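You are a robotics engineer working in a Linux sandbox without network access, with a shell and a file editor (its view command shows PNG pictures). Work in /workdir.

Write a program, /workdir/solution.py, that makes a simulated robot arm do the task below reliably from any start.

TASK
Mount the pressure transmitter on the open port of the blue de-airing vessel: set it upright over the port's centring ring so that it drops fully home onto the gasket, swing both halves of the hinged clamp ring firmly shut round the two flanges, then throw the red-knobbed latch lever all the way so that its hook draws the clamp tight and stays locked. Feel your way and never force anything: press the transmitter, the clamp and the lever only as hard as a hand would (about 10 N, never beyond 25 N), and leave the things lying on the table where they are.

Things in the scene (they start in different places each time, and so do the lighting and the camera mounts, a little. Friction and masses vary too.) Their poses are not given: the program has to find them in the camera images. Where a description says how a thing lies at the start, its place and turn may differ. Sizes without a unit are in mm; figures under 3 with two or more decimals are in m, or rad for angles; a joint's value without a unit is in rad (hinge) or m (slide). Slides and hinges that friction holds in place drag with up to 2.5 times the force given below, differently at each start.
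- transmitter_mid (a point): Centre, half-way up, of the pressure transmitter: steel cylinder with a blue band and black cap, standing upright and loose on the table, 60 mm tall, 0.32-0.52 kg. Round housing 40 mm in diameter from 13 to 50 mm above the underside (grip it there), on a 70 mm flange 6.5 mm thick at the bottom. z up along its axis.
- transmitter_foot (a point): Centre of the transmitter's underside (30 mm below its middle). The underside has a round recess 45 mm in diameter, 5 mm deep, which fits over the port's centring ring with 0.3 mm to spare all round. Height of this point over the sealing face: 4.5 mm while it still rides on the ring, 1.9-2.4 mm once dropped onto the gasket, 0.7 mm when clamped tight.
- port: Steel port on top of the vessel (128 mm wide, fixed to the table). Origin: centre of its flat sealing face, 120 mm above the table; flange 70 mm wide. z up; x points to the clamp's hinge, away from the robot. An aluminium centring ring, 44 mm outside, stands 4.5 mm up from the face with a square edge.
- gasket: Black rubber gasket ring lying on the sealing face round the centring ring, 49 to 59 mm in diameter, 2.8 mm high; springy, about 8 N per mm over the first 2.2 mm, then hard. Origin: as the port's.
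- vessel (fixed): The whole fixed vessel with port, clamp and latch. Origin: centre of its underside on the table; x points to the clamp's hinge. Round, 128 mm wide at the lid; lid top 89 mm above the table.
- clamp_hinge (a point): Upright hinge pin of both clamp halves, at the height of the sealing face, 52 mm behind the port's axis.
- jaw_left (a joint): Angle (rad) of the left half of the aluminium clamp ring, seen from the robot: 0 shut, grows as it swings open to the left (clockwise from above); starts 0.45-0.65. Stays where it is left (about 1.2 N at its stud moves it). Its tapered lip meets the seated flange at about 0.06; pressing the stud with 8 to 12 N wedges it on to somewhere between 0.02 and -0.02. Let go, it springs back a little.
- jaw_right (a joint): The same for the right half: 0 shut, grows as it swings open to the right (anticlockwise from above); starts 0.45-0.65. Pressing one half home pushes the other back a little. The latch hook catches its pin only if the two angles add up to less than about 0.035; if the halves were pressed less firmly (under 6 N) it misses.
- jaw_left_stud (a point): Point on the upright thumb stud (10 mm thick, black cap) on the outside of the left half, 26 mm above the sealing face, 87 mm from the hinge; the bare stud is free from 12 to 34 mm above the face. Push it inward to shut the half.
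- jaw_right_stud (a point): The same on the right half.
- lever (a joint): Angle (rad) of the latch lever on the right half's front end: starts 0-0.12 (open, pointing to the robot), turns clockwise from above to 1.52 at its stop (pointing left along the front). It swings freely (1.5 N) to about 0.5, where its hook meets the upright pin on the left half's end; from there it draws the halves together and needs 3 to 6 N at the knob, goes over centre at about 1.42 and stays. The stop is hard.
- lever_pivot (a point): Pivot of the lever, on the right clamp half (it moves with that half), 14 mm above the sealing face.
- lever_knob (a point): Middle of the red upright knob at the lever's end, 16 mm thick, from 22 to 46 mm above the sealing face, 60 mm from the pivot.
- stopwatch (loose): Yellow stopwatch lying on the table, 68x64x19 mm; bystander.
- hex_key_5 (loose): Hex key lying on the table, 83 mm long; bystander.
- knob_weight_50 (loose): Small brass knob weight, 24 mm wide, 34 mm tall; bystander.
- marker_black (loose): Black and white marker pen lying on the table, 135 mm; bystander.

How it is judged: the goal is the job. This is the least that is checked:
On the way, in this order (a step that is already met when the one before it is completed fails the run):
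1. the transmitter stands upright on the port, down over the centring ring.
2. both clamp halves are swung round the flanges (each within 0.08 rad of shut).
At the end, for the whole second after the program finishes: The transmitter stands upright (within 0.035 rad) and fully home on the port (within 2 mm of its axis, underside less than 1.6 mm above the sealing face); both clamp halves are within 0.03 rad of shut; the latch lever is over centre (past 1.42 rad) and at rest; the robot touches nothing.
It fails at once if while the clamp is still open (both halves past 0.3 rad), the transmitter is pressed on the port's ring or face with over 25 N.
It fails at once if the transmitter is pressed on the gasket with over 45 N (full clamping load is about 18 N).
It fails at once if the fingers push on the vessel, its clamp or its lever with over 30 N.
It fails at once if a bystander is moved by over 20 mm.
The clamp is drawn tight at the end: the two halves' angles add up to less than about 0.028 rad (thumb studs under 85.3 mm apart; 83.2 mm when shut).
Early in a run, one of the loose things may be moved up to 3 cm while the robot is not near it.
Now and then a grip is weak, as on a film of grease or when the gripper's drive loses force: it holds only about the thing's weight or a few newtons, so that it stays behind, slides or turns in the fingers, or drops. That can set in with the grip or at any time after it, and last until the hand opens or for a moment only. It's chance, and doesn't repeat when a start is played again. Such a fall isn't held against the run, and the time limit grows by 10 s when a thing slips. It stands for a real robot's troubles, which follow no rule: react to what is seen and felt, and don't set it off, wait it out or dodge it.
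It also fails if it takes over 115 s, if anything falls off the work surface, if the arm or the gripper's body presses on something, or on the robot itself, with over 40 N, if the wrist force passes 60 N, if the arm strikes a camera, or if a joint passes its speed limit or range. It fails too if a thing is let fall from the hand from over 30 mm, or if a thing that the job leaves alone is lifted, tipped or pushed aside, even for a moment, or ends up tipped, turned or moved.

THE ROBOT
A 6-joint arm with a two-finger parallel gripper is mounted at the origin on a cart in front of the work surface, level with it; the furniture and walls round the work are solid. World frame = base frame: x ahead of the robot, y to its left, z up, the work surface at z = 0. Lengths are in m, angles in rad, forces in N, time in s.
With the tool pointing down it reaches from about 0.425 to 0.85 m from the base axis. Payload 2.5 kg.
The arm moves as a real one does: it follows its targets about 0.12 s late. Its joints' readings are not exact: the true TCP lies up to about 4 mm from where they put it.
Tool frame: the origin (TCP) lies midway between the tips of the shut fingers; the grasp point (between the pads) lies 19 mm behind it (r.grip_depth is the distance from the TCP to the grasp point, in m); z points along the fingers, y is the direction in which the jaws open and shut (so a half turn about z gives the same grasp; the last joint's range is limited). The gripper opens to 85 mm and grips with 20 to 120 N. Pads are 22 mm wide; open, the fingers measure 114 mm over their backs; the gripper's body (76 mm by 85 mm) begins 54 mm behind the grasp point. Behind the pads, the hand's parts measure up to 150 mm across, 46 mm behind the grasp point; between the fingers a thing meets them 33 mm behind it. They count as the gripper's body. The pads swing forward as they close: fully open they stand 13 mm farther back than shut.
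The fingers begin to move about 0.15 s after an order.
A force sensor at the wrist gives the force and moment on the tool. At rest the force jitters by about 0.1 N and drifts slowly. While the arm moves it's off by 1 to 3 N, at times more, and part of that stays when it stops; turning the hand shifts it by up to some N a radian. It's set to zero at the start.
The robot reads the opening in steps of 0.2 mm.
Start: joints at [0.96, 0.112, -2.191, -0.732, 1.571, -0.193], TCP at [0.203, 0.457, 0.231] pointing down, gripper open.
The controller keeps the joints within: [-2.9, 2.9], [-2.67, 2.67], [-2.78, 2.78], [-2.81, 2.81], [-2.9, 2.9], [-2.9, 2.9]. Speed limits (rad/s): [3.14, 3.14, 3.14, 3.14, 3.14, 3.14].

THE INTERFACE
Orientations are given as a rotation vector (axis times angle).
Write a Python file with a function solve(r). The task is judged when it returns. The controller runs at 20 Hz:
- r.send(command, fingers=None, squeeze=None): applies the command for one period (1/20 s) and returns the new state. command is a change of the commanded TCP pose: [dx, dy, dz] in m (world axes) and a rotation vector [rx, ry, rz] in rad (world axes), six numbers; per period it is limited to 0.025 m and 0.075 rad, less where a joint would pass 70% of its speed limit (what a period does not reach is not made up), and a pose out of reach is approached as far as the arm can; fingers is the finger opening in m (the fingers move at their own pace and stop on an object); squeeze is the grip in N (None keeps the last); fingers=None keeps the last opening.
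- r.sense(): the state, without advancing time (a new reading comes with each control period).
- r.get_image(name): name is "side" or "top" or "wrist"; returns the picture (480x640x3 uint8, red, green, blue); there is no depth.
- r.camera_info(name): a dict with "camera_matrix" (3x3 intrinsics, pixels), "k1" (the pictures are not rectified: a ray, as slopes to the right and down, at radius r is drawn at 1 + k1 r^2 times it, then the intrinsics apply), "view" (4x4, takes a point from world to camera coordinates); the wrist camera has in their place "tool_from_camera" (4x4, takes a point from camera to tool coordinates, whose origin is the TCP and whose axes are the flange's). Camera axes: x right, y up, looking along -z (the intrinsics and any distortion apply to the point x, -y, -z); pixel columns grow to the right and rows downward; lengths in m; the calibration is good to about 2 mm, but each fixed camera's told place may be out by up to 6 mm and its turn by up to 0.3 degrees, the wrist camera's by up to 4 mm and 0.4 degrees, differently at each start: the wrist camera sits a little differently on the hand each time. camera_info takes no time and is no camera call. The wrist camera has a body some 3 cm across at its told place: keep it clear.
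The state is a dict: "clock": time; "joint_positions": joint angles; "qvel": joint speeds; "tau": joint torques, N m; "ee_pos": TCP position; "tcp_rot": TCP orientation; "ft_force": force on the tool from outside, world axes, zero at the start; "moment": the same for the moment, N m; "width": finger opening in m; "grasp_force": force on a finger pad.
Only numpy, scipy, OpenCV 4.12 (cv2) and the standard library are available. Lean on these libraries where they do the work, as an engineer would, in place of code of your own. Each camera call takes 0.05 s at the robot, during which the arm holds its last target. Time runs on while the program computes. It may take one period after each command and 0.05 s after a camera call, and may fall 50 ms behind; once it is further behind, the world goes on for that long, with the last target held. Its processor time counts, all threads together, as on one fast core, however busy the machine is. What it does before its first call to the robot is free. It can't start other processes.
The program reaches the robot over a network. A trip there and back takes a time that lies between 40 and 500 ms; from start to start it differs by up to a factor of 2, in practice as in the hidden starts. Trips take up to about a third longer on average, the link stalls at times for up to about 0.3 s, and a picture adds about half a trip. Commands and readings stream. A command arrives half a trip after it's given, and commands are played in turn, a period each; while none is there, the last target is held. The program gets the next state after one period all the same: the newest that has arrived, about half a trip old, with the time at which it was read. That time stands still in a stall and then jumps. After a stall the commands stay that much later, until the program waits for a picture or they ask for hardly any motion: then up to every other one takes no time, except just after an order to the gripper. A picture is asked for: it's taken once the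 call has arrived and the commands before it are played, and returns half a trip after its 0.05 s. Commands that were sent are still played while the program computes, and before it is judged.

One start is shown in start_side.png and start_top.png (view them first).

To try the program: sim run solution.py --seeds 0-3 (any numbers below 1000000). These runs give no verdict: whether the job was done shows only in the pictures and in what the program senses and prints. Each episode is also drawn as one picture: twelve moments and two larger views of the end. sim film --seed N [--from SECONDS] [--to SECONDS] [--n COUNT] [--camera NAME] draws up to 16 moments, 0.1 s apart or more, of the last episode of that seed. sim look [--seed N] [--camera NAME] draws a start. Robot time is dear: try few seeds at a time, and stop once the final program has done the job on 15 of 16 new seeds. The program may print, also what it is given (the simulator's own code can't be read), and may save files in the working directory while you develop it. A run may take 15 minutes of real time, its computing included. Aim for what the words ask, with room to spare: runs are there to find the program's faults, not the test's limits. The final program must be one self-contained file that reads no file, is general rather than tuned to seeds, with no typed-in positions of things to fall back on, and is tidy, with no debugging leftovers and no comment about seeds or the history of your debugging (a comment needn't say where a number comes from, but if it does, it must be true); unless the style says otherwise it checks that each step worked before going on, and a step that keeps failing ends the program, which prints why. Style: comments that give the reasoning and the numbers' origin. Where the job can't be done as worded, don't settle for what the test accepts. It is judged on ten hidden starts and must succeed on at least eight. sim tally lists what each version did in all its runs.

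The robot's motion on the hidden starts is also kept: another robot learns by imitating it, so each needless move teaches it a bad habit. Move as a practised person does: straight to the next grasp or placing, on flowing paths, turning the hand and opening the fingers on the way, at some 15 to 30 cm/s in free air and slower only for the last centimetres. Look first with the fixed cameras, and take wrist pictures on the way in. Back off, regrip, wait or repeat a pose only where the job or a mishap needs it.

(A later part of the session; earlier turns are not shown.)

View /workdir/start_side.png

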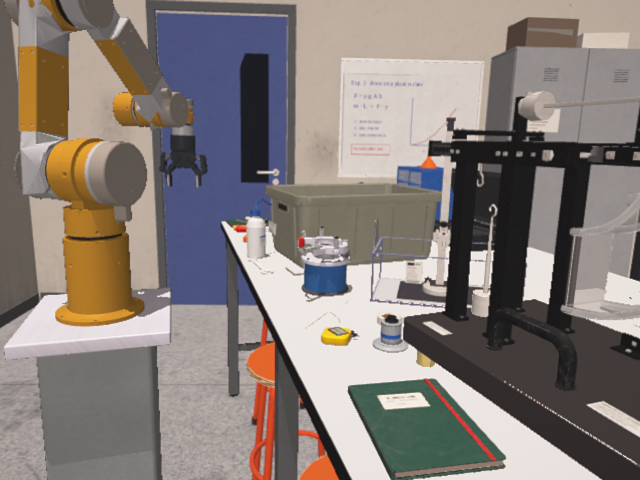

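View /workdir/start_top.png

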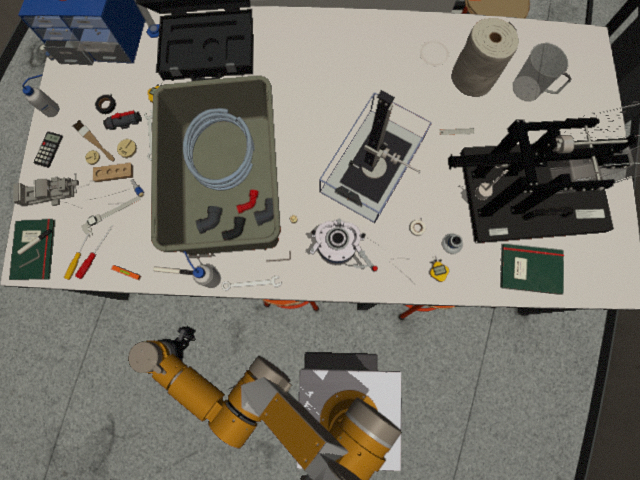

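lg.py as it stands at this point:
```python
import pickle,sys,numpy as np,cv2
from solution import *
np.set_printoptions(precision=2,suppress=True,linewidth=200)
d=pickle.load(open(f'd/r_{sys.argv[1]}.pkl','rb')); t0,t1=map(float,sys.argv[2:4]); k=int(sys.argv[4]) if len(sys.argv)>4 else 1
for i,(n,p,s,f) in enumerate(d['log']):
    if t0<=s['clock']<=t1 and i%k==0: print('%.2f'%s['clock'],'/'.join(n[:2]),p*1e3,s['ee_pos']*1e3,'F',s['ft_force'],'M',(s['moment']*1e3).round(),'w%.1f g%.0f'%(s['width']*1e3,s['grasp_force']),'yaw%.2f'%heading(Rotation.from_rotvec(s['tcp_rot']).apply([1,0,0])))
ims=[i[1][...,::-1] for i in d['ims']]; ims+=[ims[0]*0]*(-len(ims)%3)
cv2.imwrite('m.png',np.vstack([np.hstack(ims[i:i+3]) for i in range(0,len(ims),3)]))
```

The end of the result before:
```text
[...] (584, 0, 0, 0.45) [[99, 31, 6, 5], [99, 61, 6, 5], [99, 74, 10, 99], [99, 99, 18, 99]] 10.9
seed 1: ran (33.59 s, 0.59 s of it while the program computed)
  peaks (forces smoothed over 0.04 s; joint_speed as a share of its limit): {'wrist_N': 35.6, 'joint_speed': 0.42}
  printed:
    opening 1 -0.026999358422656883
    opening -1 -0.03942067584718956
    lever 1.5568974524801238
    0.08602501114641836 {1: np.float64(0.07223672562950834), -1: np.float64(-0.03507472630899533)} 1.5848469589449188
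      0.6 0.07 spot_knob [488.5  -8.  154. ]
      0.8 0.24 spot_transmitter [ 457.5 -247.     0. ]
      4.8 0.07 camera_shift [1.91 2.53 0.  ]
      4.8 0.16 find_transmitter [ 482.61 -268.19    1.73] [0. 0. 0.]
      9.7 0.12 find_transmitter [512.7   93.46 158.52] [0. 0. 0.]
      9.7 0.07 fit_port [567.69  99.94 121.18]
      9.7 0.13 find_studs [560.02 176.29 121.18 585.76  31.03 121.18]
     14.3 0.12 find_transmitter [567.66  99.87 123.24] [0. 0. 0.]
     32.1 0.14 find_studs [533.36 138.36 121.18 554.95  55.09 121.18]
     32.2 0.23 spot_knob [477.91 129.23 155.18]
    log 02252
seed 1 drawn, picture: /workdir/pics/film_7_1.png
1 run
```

```bash
cd /workdir; python3 lg.py 02252 10.8 13.6 3;  python3 lg.py 02252 15.5 31 3
```

View /workdir/m.png

```text
10.80 glide/seat [568.44  99.96 149.72] [567.7  100.06 157.29] F [-0.64  0.54 -4.52] M [-2. 22. -1.] w38.4 g51 yaw0.32
10.97 settle/seat [568.44  99.96 149.53] [569.34 100.15 153.55] F [-0.06  0.34 -3.47] M [-12.  -1.  -5.] w38.4 g51 yaw0.32
11.12 settle/seat [568.44  99.96 149.53] [568.81 100.14 150.27] F [-0.13  0.19 -4.32] M [-15.  11.   1.] w38.4 g51 yaw0.32
11.27 settle/seat [568.44  99.96 149.53] [568.91 100.15 149.73] F [-0.17  0.02 -4.19] M [-19.   2.   1.] w38.4 g51 yaw0.32
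11.41 seat/place [568.34  99.92 149.08] [568.9  100.15 149.72] F [-0.09 -0.02 -4.25] M [-13.   9.   8.] w38.4 g51 yaw0.32
11.54 seat/place [568.25  99.88 148.73] [568.81 100.15 149.57] F [-0.22 -0.08 -3.99] M [-21.  17.  -3.] w38.4 g51 yaw0.32
11.68 seat/place [568.18  99.84 148.54] [568.73 100.15 149.2 ] F [-0.24 -0.29 -4.21] M [-13.  10. -10.] w38.4 g51 yaw0.32
11.85 seat/place [568.13  99.8  148.09] [568.52 100.14 148.63] F [-0.3  -0.2  -4.09] M [-12.  25.   3.] w38.4 g51 yaw0.32
12.01 seat/place [568.11  99.76 147.68] [568.51 100.15 148.54] F [-0.06 -0.33 -4.13] M [-23.  19.  -3.] w38.4 g51 yaw0.32
12.16 seat/place [568.1   99.72 147.38] [568.51 100.14 148.19] F [-0.19 -0.12 -3.6 ] M [-17.  32.  -3.] w38.4 g51 yaw0.32
12.31 seat/place [568.08  99.68 147.09] [568.6  100.09 147.9 ] F [-0.07 -0.14 -3.04] M [-59. -28. -16.] w38.4 g51 yaw0.32
12.43 seat/place [568.05  99.66 146.96] [568.54  99.95 147.61] F [ 0.4  -0.63 -3.36] M [-118. -145.    7.] w38.4 g51 yaw0.32
12.60 seat/place [568.03  99.67 146.51] [568.51  99.9  147.24] F [ 0.56 -0.6  -2.99] M [-181. -206.   -6.] w38.4 g51 yaw0.32
12.75 seat/place [568.02  99.68 146.32] [568.49  99.88 147.08] F [ 0.53 -0.72 -2.84] M [-211. -239.    9.] w38.4 g51 yaw0.32
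12.91 seat/place [568.01  99.7  146.  ] [568.45  99.82 146.64] F [ 1.11 -0.48 -3.09] M [-166. -285.   -7.] w38.4 g51 yaw0.32
13.07 seat/place [568.01  99.73 145.58] [568.41  99.75 146.37] F [ 1.03 -0.49 -2.8 ] M [-139. -277.    5.] w38.4 g51 yaw0.32
13.19 seat/place [568.02  99.78 145.54] [568.43  99.75 146.28] F [ 0.41 -0.42 -2.23] M [-147. -196.    5.] w38.4 g51 yaw0.32
13.33 let_go/place [568.02  99.79 145.4 ] [568.47  99.77 146.01] F [-0.57 -0.25 -0.55] M [-155.   40.  -15.] w38.4 g51 yaw0.32
13.50 let_go/place [568.02  99.79 145.4 ] [568.5   99.78 145.78] F [-1.63 -0.28  0.94] M [-167.  236.  -29.] w38.4 g51 yaw0.32
15.61 glide/shut_clamp [581.29 186.71 162.31] [579.09 168.82 195.62] F [-0.35 -0.21 -0.16] M [-278.    2.   -9.] w0.0 g0 yaw0.37
15.73 glide/shut_clamp [579.96 191.01 153.39] [581.98 179.2  186.45] F [ 0.11  0.9  -0.24] M [-349.  -44.  -11.] w0.0 g0 yaw0.38
15.91 glide/shut_clamp [573.41 189.09 150.49] [581.81 184.7  167.91] F [-0.02 -0.11 -0.64] M [-433.  -11.    6.] w0.0 g0 yaw0.38
16.07 glide/shut_clamp [564.46 183.07 150.41] [581.17 189.25 156.23] F [-0.37 -0.25 -1.11] M [-401.  -18.  -11.] w0.0 g0 yaw0.39
16.22 glide/shut_clamp [556.08 175.86 150.21] [576.14 189.9  150.35] F [-0.47  0.2  -0.51] M [-393.  -42.  -16.] w0.0 g0 yaw0.47
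16.37 glide/shut_clamp [548.49 167.58 149.82] [568.   185.75 149.94] F [ 1.95  1.88 -1.07] M [-133. -418. -184.] w0.0 g1 yaw0.63
16.46 glide/shut_clamp [542.65 159.75 149.36] [562.68 181.94 150.05] F [ 1.78  2.12 -1.36] M [ -51. -372. -150.] w0.0 g1 yaw0.73
16.67 glide/shut_clamp [540.93 157.17 149.21] [551.51 171.67 149.86] F [ 1.15  1.59 -0.22] M [ 151. -235.  -67.] w0.0 g1 yaw0.98
16.82 press/shut_clamp [540.9  157.12 149.2 ] [544.93 163.75 149.54] F [ 0.97  3.04 -1.17] M [ 186. -194.  -42.] w0.0 g1 yaw1.14
16.95 press/shut_clamp [540.84 157.03 149.2 ] [542.01 159.64 149.38] F [0.96 2.06 0.03] M [ 161. -209.  -47.] w0.0 g1 yaw1.22
17.10 press/shut_clamp [540.02 155.64 149.11] [541.36 158.23 149.16] F [0.35 2.68 0.23] M [285. -38. -25.] w-0.0 g1 yaw1.24
17.26 press/shut_clamp [539.35 154.47 149.03] [541.19 157.69 149.1 ] F [-0.11  2.69  0.42] M [335.  25.  -1.] w-0.0 g1 yaw1.24
17.42 press/shut_clamp [538.76 153.38 149.  ] [540.43 156.28 149.03] F [0.12 3.19 0.05] M [439.  -5.  -5.] w-0.0 g1 yaw1.26
17.52 press/shut_clamp [538.2  152.23 149.01] [539.9  155.51 149.03] F [ 0.87  3.9  -0.2 ] M [545. -78. -33.] w-0.0 g2 yaw1.28
17.72 press/shut_clamp [537.93 151.66 149.01] [539.21 154.49 149.02] F [ 1.51  5.45 -0.73] M [ 729. -220.  -46.] w-0.0 g2 yaw1.30
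17.85 press/shut_clamp [537.65 151.06 149.02] [538.64 153.88 149.1 ] F [ 2.97  5.25 -1.12] M [ 720. -475.  -90.] w0.0 g2 yaw1.31
17.97 press/shut_clamp [537.4  150.49 149.02] [538.38 153.44 149.11] F [ 2.92  5.45 -1.51] M [ 756. -532.  -89.] w0.0 g3 yaw1.32
18.15 press/shut_clamp [537.14 149.93 149.02] [537.99 152.87 149.16] F [ 3.65  6.14 -2.04] M [ 931. -662. -131.] w0.0 g3 yaw1.33
18.32 press/shut_clamp [537.   149.61 149.03] [537.71 152.49 149.22] F [ 4.53  7.21 -2.7 ] M [1135. -825. -150.] w0.0 g4 yaw1.34
18.46 press/shut_clamp [536.95 149.49 149.03] [537.5  152.21 149.26] F [ 4.74  7.84 -3.04] M [1293. -933. -152.] w0.0 g4 yaw1.35
18.62 press/shut_clamp [536.88 149.33 149.03] [537.34 152.04 149.29] F [ 5.6   8.87 -3.69] M [ 1413. -1067.  -190.] w0.0 g4 yaw1.35
18.76 press/shut_clamp [536.85 149.25 149.03] [537.17 152.03 149.38] F [ 3.4   8.63 -1.56] M [1497. -612. -129.] w0.0 g4 yaw1.35
18.90 press/shut_clamp [536.84 149.23 149.03] [537.11 152.03 149.41] F [ 3.9   8.85 -1.76] M [1531. -712. -127.] w0.0 g4 yaw1.36
19.06 press/shut_clamp [536.84 149.23 149.03] [537.08 152.   149.42] F [ 4.03  9.04 -2.07] M [1570. -758. -133.] w0.0 g5 yaw1.36
19.22 press/shut_clamp [536.83 149.23 149.03] [537.05 151.98 149.43] F [ 4.15  8.97 -2.05] M [1583. -759. -140.] w0.0 g5 yaw1.36
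19.36 press/shut_clamp [536.83 149.22 149.03] [537.06 151.97 149.43] F [ 4.09  9.09 -2.07] M [1568. -758. -141.] w0.0 g5 yaw1.36
19.50 press/shut_clamp [536.83 149.22 149.03] [537.05 151.97 149.43] F [ 4.07  9.08 -1.96] M [1573. -758. -147.] w0.0 g5 yaw1.36
19.67 press/shut_clamp [536.83 149.22 149.03] [537.06 151.98 149.43] F [ 4.11  9.04 -2.03] M [1587. -762. -142.] w0.0 g5 yaw1.36
19.78 press/shut_clamp [536.83 149.22 149.03] [537.05 151.98 149.43] F [ 4.09  9.   -2.  ] M [1579. -773. -138.] w0.0 g5 yaw1.36
19.96 press/shut_clamp [536.83 149.22 149.03] [537.05 151.98 149.43] F [ 4.07  9.07 -2.01] M [1574. -774. -134.] w0.0 g5 yaw1.36
20.06 press/shut_clamp [536.83 149.22 149.03] [537.05 151.98 149.43] F [ 4.06  9.11 -1.96] M [1581. -757. -142.] w0.0 g5 yaw1.36
20.27 glide/shut_clamp [536.88 149.3  149.03] [537.06 151.98 149.43] F [ 4.13  9.11 -2.07] M [1579. -763. -144.] w0.0 g5 yaw1.36
20.41 glide/shut_clamp [538.2  151.86 149.18] [537.05 151.98 149.43] F [ 4.17  9.02 -2.03] M [1577. -765. -140.] w0.0 g5 yaw1.36
20.56 glide/shut_clamp [540.53 156.37 154.84] [537.05 151.98 149.43] F [ 4.03  8.87 -2.12] M [1561. -754. -138.] w0.0 g5 yaw1.36
20.69 glide/shut_clamp [541.05 157.37 170.79] [537.25 152.09 149.54] F [ 1.95  6.53 -1.25] M [1136. -397.  -67.] w0.0 g3 yaw1.34
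20.83 glide/shut_clamp [541.07 157.31 186.64] [539.37 152.53 150.96] F [ 0.31 -0.53  0.06] M [-208.   -7.    6.] w-0.0 g0 yaw1.28
21.01 glide/shut_clamp [543.41 152.27 198.41] [541.6  154.92 164.74] F [0.8  1.16 0.99] M [-180.   -2.   -1.] w0.0 g0 yaw1.18
21.16 glide/shut_clamp [551.85 134.05 200.32] [541.6  155.51 179.56] F [ 0.63  0.73 -0.71] M [-178.   43.   -1.] w0.0 g0 yaw1.05
21.30 glide/shut_clamp [561.97 112.21 199.51] [542.44 154.06 193.33] F [0.29 0.28 0.53] M [-156.   98.   15.] w0.0 g0 yaw0.89
21.45 glide/shut_clamp [572.08  90.37 198.7 ] [547.96 143.2  201.22] F [-0.37 -0.3   0.95] M [-140.  157.   28.] w0.0 g0 yaw0.72
21.60 glide/shut_clamp [582.2   68.53 197.89] [557.53 122.5  201.5 ] F [-1.9  -0.83 -0.06] M [-135.  175.    7.] w0.0 g0 yaw0.54
21.77 glide/shut_clamp [592.32  46.68 197.08] [568.75  98.15 200.49] F [-0.19 -0.4   0.33] M [-104.  196.   -4.] w0.0 g0 yaw0.34
21.90 glide/shut_clamp [601.11  28.04 193.04] [576.77  78.81 198.76] F [-2.08 -1.03  0.07] M [-66. 233.  -3.] w0.0 g0 yaw0.18
22.05 glide/shut_clamp [604.81  22.08 177.09] [586.98  56.99 198.09] F [ 0.18 -0.63  0.3 ] M [-42. 243.  -6.] w0.0 g0 yaw0.00
22.20 glide/shut_clamp [607.42  21.16 162.22] [596.98  35.96 196.82] F [-0.05 -0.3   0.62] M [-16. 230. -11.] w0.0 g0 yaw-0.18
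22.35 glide/shut_clamp [608.27  20.67 153.09] [603.71  23.12 187.48] F [-1.02 -0.76  1.28] M [ 10. 222.   1.] w0.0 g0 yaw-0.34
22.51 glide/shut_clamp [600.18  22.71 150.26] [605.94  20.26 168.57] F [-0.73 -0.54  0.17] M [ 75. 259.  -6.] w0.0 g0 yaw-0.44
22.67 glide/shut_clamp [589.    26.82 149.78] [608.33  19.62 156.38] F [-0.13 -0.48  0.22] M [ 75. 234. -14.] w0.0 g0 yaw-0.47
22.82 glide/shut_clamp [578.43  32.29 149.33] [605.02  20.38 151.94] F [ 0.36 -0.03  0.73] M [ 57. 182.  -5.] w0.0 g0 yaw-0.53
22.97 glide/shut_clamp [571.13  37.01 149.  ] [594.87  23.04 150.94] F [ 2.66 -1.4  -0.42] M [-313. -222.  -75.] w0.0 g1 yaw-0.61
23.08 glide/shut_clamp [569.77  37.97 148.94] [586.32  26.4  150.62] F [ 1.86 -1.7  -1.96] M [-468. -123. -100.] w0.0 g1 yaw-0.69
23.26 press/shut_clamp [569.77  37.97 148.94] [575.54  32.55 150.45] F [ 0.28 -2.23 -0.85] M [-536.   12. -107.] w0.0 g1 yaw-0.79
23.41 press/shut_clamp [569.77  37.97 148.94] [571.67  35.43 150.26] F [-0.06 -3.23  0.44] M [-661.   45. -124.] w0.0 g2 yaw-0.82
23.52 press/shut_clamp [568.64  38.85 148.88] [571.16  36.42 150.01] F [ 0.43 -3.21  1.48] M [-670.  -20. -121.] w0.0 g2 yaw-0.82
23.71 press/shut_clamp [567.99  39.37 148.85] [570.66  37.58 149.5 ] F [ 0.78 -2.79  2.63] M [-593. -110. -105.] w0.0 g2 yaw-0.83
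23.85 press/shut_clamp [566.83  40.32 148.8 ] [569.55  38.66 149.23] F [ 0.82 -2.74  2.78] M [-528. -132.  -85.] w0.0 g2 yaw-0.83
24.02 press/shut_clamp [565.63  41.24 148.78] [568.57  39.46 149.08] F [ 0.96 -2.05  2.62] M [-521. -195.  -78.] w0.0 g2 yaw-0.84
24.15 press/shut_clamp [564.95  41.78 148.77] [567.78  39.95 149.15] F [ 2.53 -3.08  2.36] M [-666. -535. -106.] w0.0 g3 yaw-0.85
24.29 press/shut_clamp [564.44  42.19 148.76] [566.85  40.48 149.19] F [ 5.87 -4.22  1.95] M [ -889. -1095.  -133.] w0.0 g4 yaw-0.87
24.42 press/shut_clamp [563.81  42.71 148.75] [566.15  40.97 149.15] F [ 6.23 -4.45  2.03] M [ -951. -1248.  -143.] w0.0 g4 yaw-0.88
24.59 press/shut_clamp [563.36  43.08 148.74] [565.51  41.44 149.16] F [ 6.79 -4.89  1.69] M [-1008. -1341.  -155.] w0.0 g4 yaw-0.89
24.74 press/shut_clamp [562.96  43.42 148.74] [564.98  41.84 149.17] F [ 7.42 -4.91  1.48] M [-1078. -1408.  -145.] w0.0 g5 yaw-0.90
24.90 press/shut_clamp [562.5   43.82 148.73] [564.53  42.16 149.19] F [ 8.18 -5.62  0.95] M [-1160. -1553.  -168.] w0.0 g5 yaw-0.90
25.07 press/shut_clamp [562.5   43.82 148.73] [564.2   42.33 149.24] F [ 9.56 -6.08  0.29] M [-1210. -1777.  -166.] w0.0 g5 yaw-0.91
25.19 glide/throw_lever [563.61  42.92 148.76] [563.91  42.5  149.29] F [10.92 -6.36 -0.38] M [-1294. -2020.  -177.] w0.0 g6 yaw-0.92
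25.36 glide/throw_lever [564.37  39.22 148.9 ] [563.85  42.51 149.31] F [11.06 -6.21 -0.63] M [-1301. -2071.  -177.] w0.0 g6 yaw-0.92
25.51 glide/throw_lever [549.74  35.1  149.14] [563.91  42.57 149.34] F [11.09 -5.87 -1.65] M [-1248. -2046.  -172.] w0.0 g6 yaw-0.91
25.63 glide/throw_lever [527.72  31.19 149.41] [564.53  42.52 149.29] F [ 4.56 -1.83  0.12] M [-335. -823.  -56.] w0.0 g2 yaw-0.88
25.82 glide/throw_lever [505.57  27.28 149.69] [554.5   37.52 148.58] F [-0.5  -0.04  0.74] M [-63.  86. -17.] w0.0 g0 yaw-0.86
25.96 glide/throw_lever [483.51  23.45 149.96] [533.93  34.7  147.78] F [-0.11  0.14  0.97] M [ 25. 113.  -1.] w0.0 g0 yaw-0.87
26.09 glide/throw_lever [465.62  23.03 150.15] [514.45  31.21 148.5 ] F [ 1.31  0.6  -0.06] M [ 7. 99. -0.] w0.0 g0 yaw-0.90
26.26 glide/throw_lever [456.2   29.78 150.18] [489.91  26.84 149.06] F [ 0.28 -0.13 -0.22] M [ -2.  67. -10.] w0.0 g0 yaw-0.93
26.41 glide/throw_lever [449.84  39.06 150.18] [470.45  24.78 149.8 ] F [-1.58 -0.68 -0.39] M [-44.  57.  -7.] w0.0 g0 yaw-0.99
26.56 glide/throw_lever [445.38  48.81 150.18] [458.47  28.56 150.03] F [-1.42 -0.07 -0.74] M [-26.  29.  -4.] w0.0 g0 yaw-1.13
26.71 glide/throw_lever [443.03  56.98 150.18] [450.58  36.54 149.27] F [ 0.14 -2.57 -0.53] M [-536. -283.  -17.] w0.0 g1 yaw-1.31
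26.80 glide/throw_lever [441.94  64.4  150.18] [447.2   42.48 149.24] F [ 0.37 -2.25 -0.4 ] M [-455. -316.  -30.] w0.0 g1 yaw-1.41
26.99 glide/throw_lever [441.75  71.87 150.18] [442.73  53.77 149.3 ] F [ 1.2  -0.96  0.27] M [-446. -243.  -19.] w0.0 g1 yaw-1.61
27.16 glide/throw_lever [442.46  79.32 150.18] [441.49  58.59 149.28] F [-0.05 -2.05  1.2 ] M [-493.   22.  -15.] w0.0 g1 yaw-1.69
27.30 glide/throw_lever [444.04  86.63 150.18] [440.55  64.9  149.29] F [ 0.02 -1.94  0.85] M [-484.  -95.  -29.] w0.0 g1 yaw-1.79
27.45 glide/throw_lever [446.48  93.71 150.18] [439.82  72.3  149.5 ] F [-0.19 -1.57 -2.07] M [-508.   -1.  -22.] w0.0 g1 yaw-1.91
27.58 glide/throw_lever [449.74 100.44 150.18] [440.26  78.97 149.62] F [-1.34 -1.05 -1.11] M [-474.  183.  -10.] w0.0 g1 yaw-2.02
27.77 glide/throw_lever [453.09 105.9  150.18] [442.08  87.99 149.58] F [-2.45 -1.2  -0.52] M [-373.  370.   -5.] w-0.0 g1 yaw-2.16
27.90 glide/throw_lever [454.2  107.54 150.18] [444.2   94.38 149.55] F [-2.72 -0.73  0.26] M [-260.  504.    6.] w-0.0 g1 yaw-2.27
28.05 press/throw_lever [454.22 107.56 150.18] [447.36 101.26 149.53] F [-3.25  0.43  0.86] M [-113.  627.    8.] w-0.0 g1 yaw-2.39
28.21 press/throw_lever [454.22 107.56 150.18] [450.67 106.81 149.53] F [-3.02  1.01  0.98] M [-66. 569.  -3.] w-0.0 g1 yaw-2.49
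28.35 press/throw_lever [455.18 108.81 150.18] [452.01 108.48 149.54] F [-2.85  0.74  0.37] M [  2. 612.  12.] w-0.0 g1 yaw-2.52
28.49 press/throw_lever [456.17 110.03 150.18] [452.89 108.44 149.47] F [-2.99  0.57  0.1 ] M [  5. 632.  16.] w-0.0 g1 yaw-2.52
28.67 press/throw_lever [456.72 110.68 150.18] [454.42 108.71 149.64] F [-3.17  0.44 -1.05] M [-50. 600.  -5.] w-0.0 g1 yaw-2.54
28.81 press/throw_lever [457.76 111.86 150.18] [455.96 109.68 150.03] F [-2.33  0.61 -1.02] M [-72. 559.   4.] w0.0 g1 yaw-2.56
28.97 press/throw_lever [458.83 113.02 150.18] [456.67 110.55 150.01] F [-2.81  0.5  -1.17] M [-72. 549.  -5.] w0.0 g1 yaw-2.58
29.11 press/throw_lever [459.89 114.11 150.18] [457.59 111.62 150.02] F [-2.61  0.93 -1.49] M [-30. 574.   2.] w0.0 g1 yaw-2.60
29.25 press/throw_lever [460.97 115.18 150.18] [458.54 112.69 150.02] F [-3.4   1.09 -1.3 ] M [  5. 592.  -0.] w0.0 g1 yaw-2.62
29.41 press/throw_lever [462.08 115.97 150.18] [459.71 113.85 150.06] F [-2.93  1.45 -1.07] M [ 19. 591.   5.] w0.0 g1 yaw-2.65
29.57 press/throw_lever [463.39 116.56 150.18] [460.86 115.01 150.07] F [-2.52  1.14 -0.96] M [ 47. 604.  -2.] w0.0 g1 yaw-2.67
29.68 press/throw_lever [464.64 117.08 150.18] [461.63 115.74 150.07] F [-2.84  1.33 -1.1 ] M [ 55. 611.   0.] w0.0 g1 yaw-2.69
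29.86 press/throw_lever [465.7  117.51 150.18] [462.68 116.3  149.89] F [-10.51  -0.15   5.16] M [-157. 2031.   45.] w0.0 g5 yaw-2.70
30.02 press/throw_lever [465.7  117.51 150.18] [463.09 116.64 149.56] F [-22.14  -2.19  14.52] M [-516. 4198.   83.] w0.0 g11 yaw-2.70
30.11 glide/throw_lever [465.3  117.22 150.18] [463.3  116.72 149.34] F [-25.97  -3.62  16.52] M [-772. 4864.   87.] w0.0 g12 yaw-2.70
30.28 glide/throw_lever [461.66 114.62 150.53] [463.52 116.76 148.97] F [-29.52  -4.16  19.35] M [-892. 5596.   92.] w0.0 g14 yaw-2.70
30.44 glide/throw_lever [458.08 112.06 159.56] [463.52 116.75 148.97] F [-28.92  -4.14  19.42] M [-912. 5568.   93.] w0.0 g14 yaw-2.69
30.62 glide/throw_lever [459.56 111.17 179.48] [462.42 115.06 149.98] F [0.33 0.48 0.15] M [  6.  -8. -21.] w0.0 g0 yaw-2.65
30.76 glide/throw_lever [470.7  107.45 195.04] [459.4  112.72 157.7 ] F [-0.75  0.92 -0.62] M [ -0. -12. -22.] w0.0 g0 yaw-2.62
30.90 glide/throw_lever [486.73 102.12 207.56] [459.26 111.77 174.31] F [-0.52  0.64  0.99] M [15. 46. -8.] w0.0 g0 yaw-2.59
```

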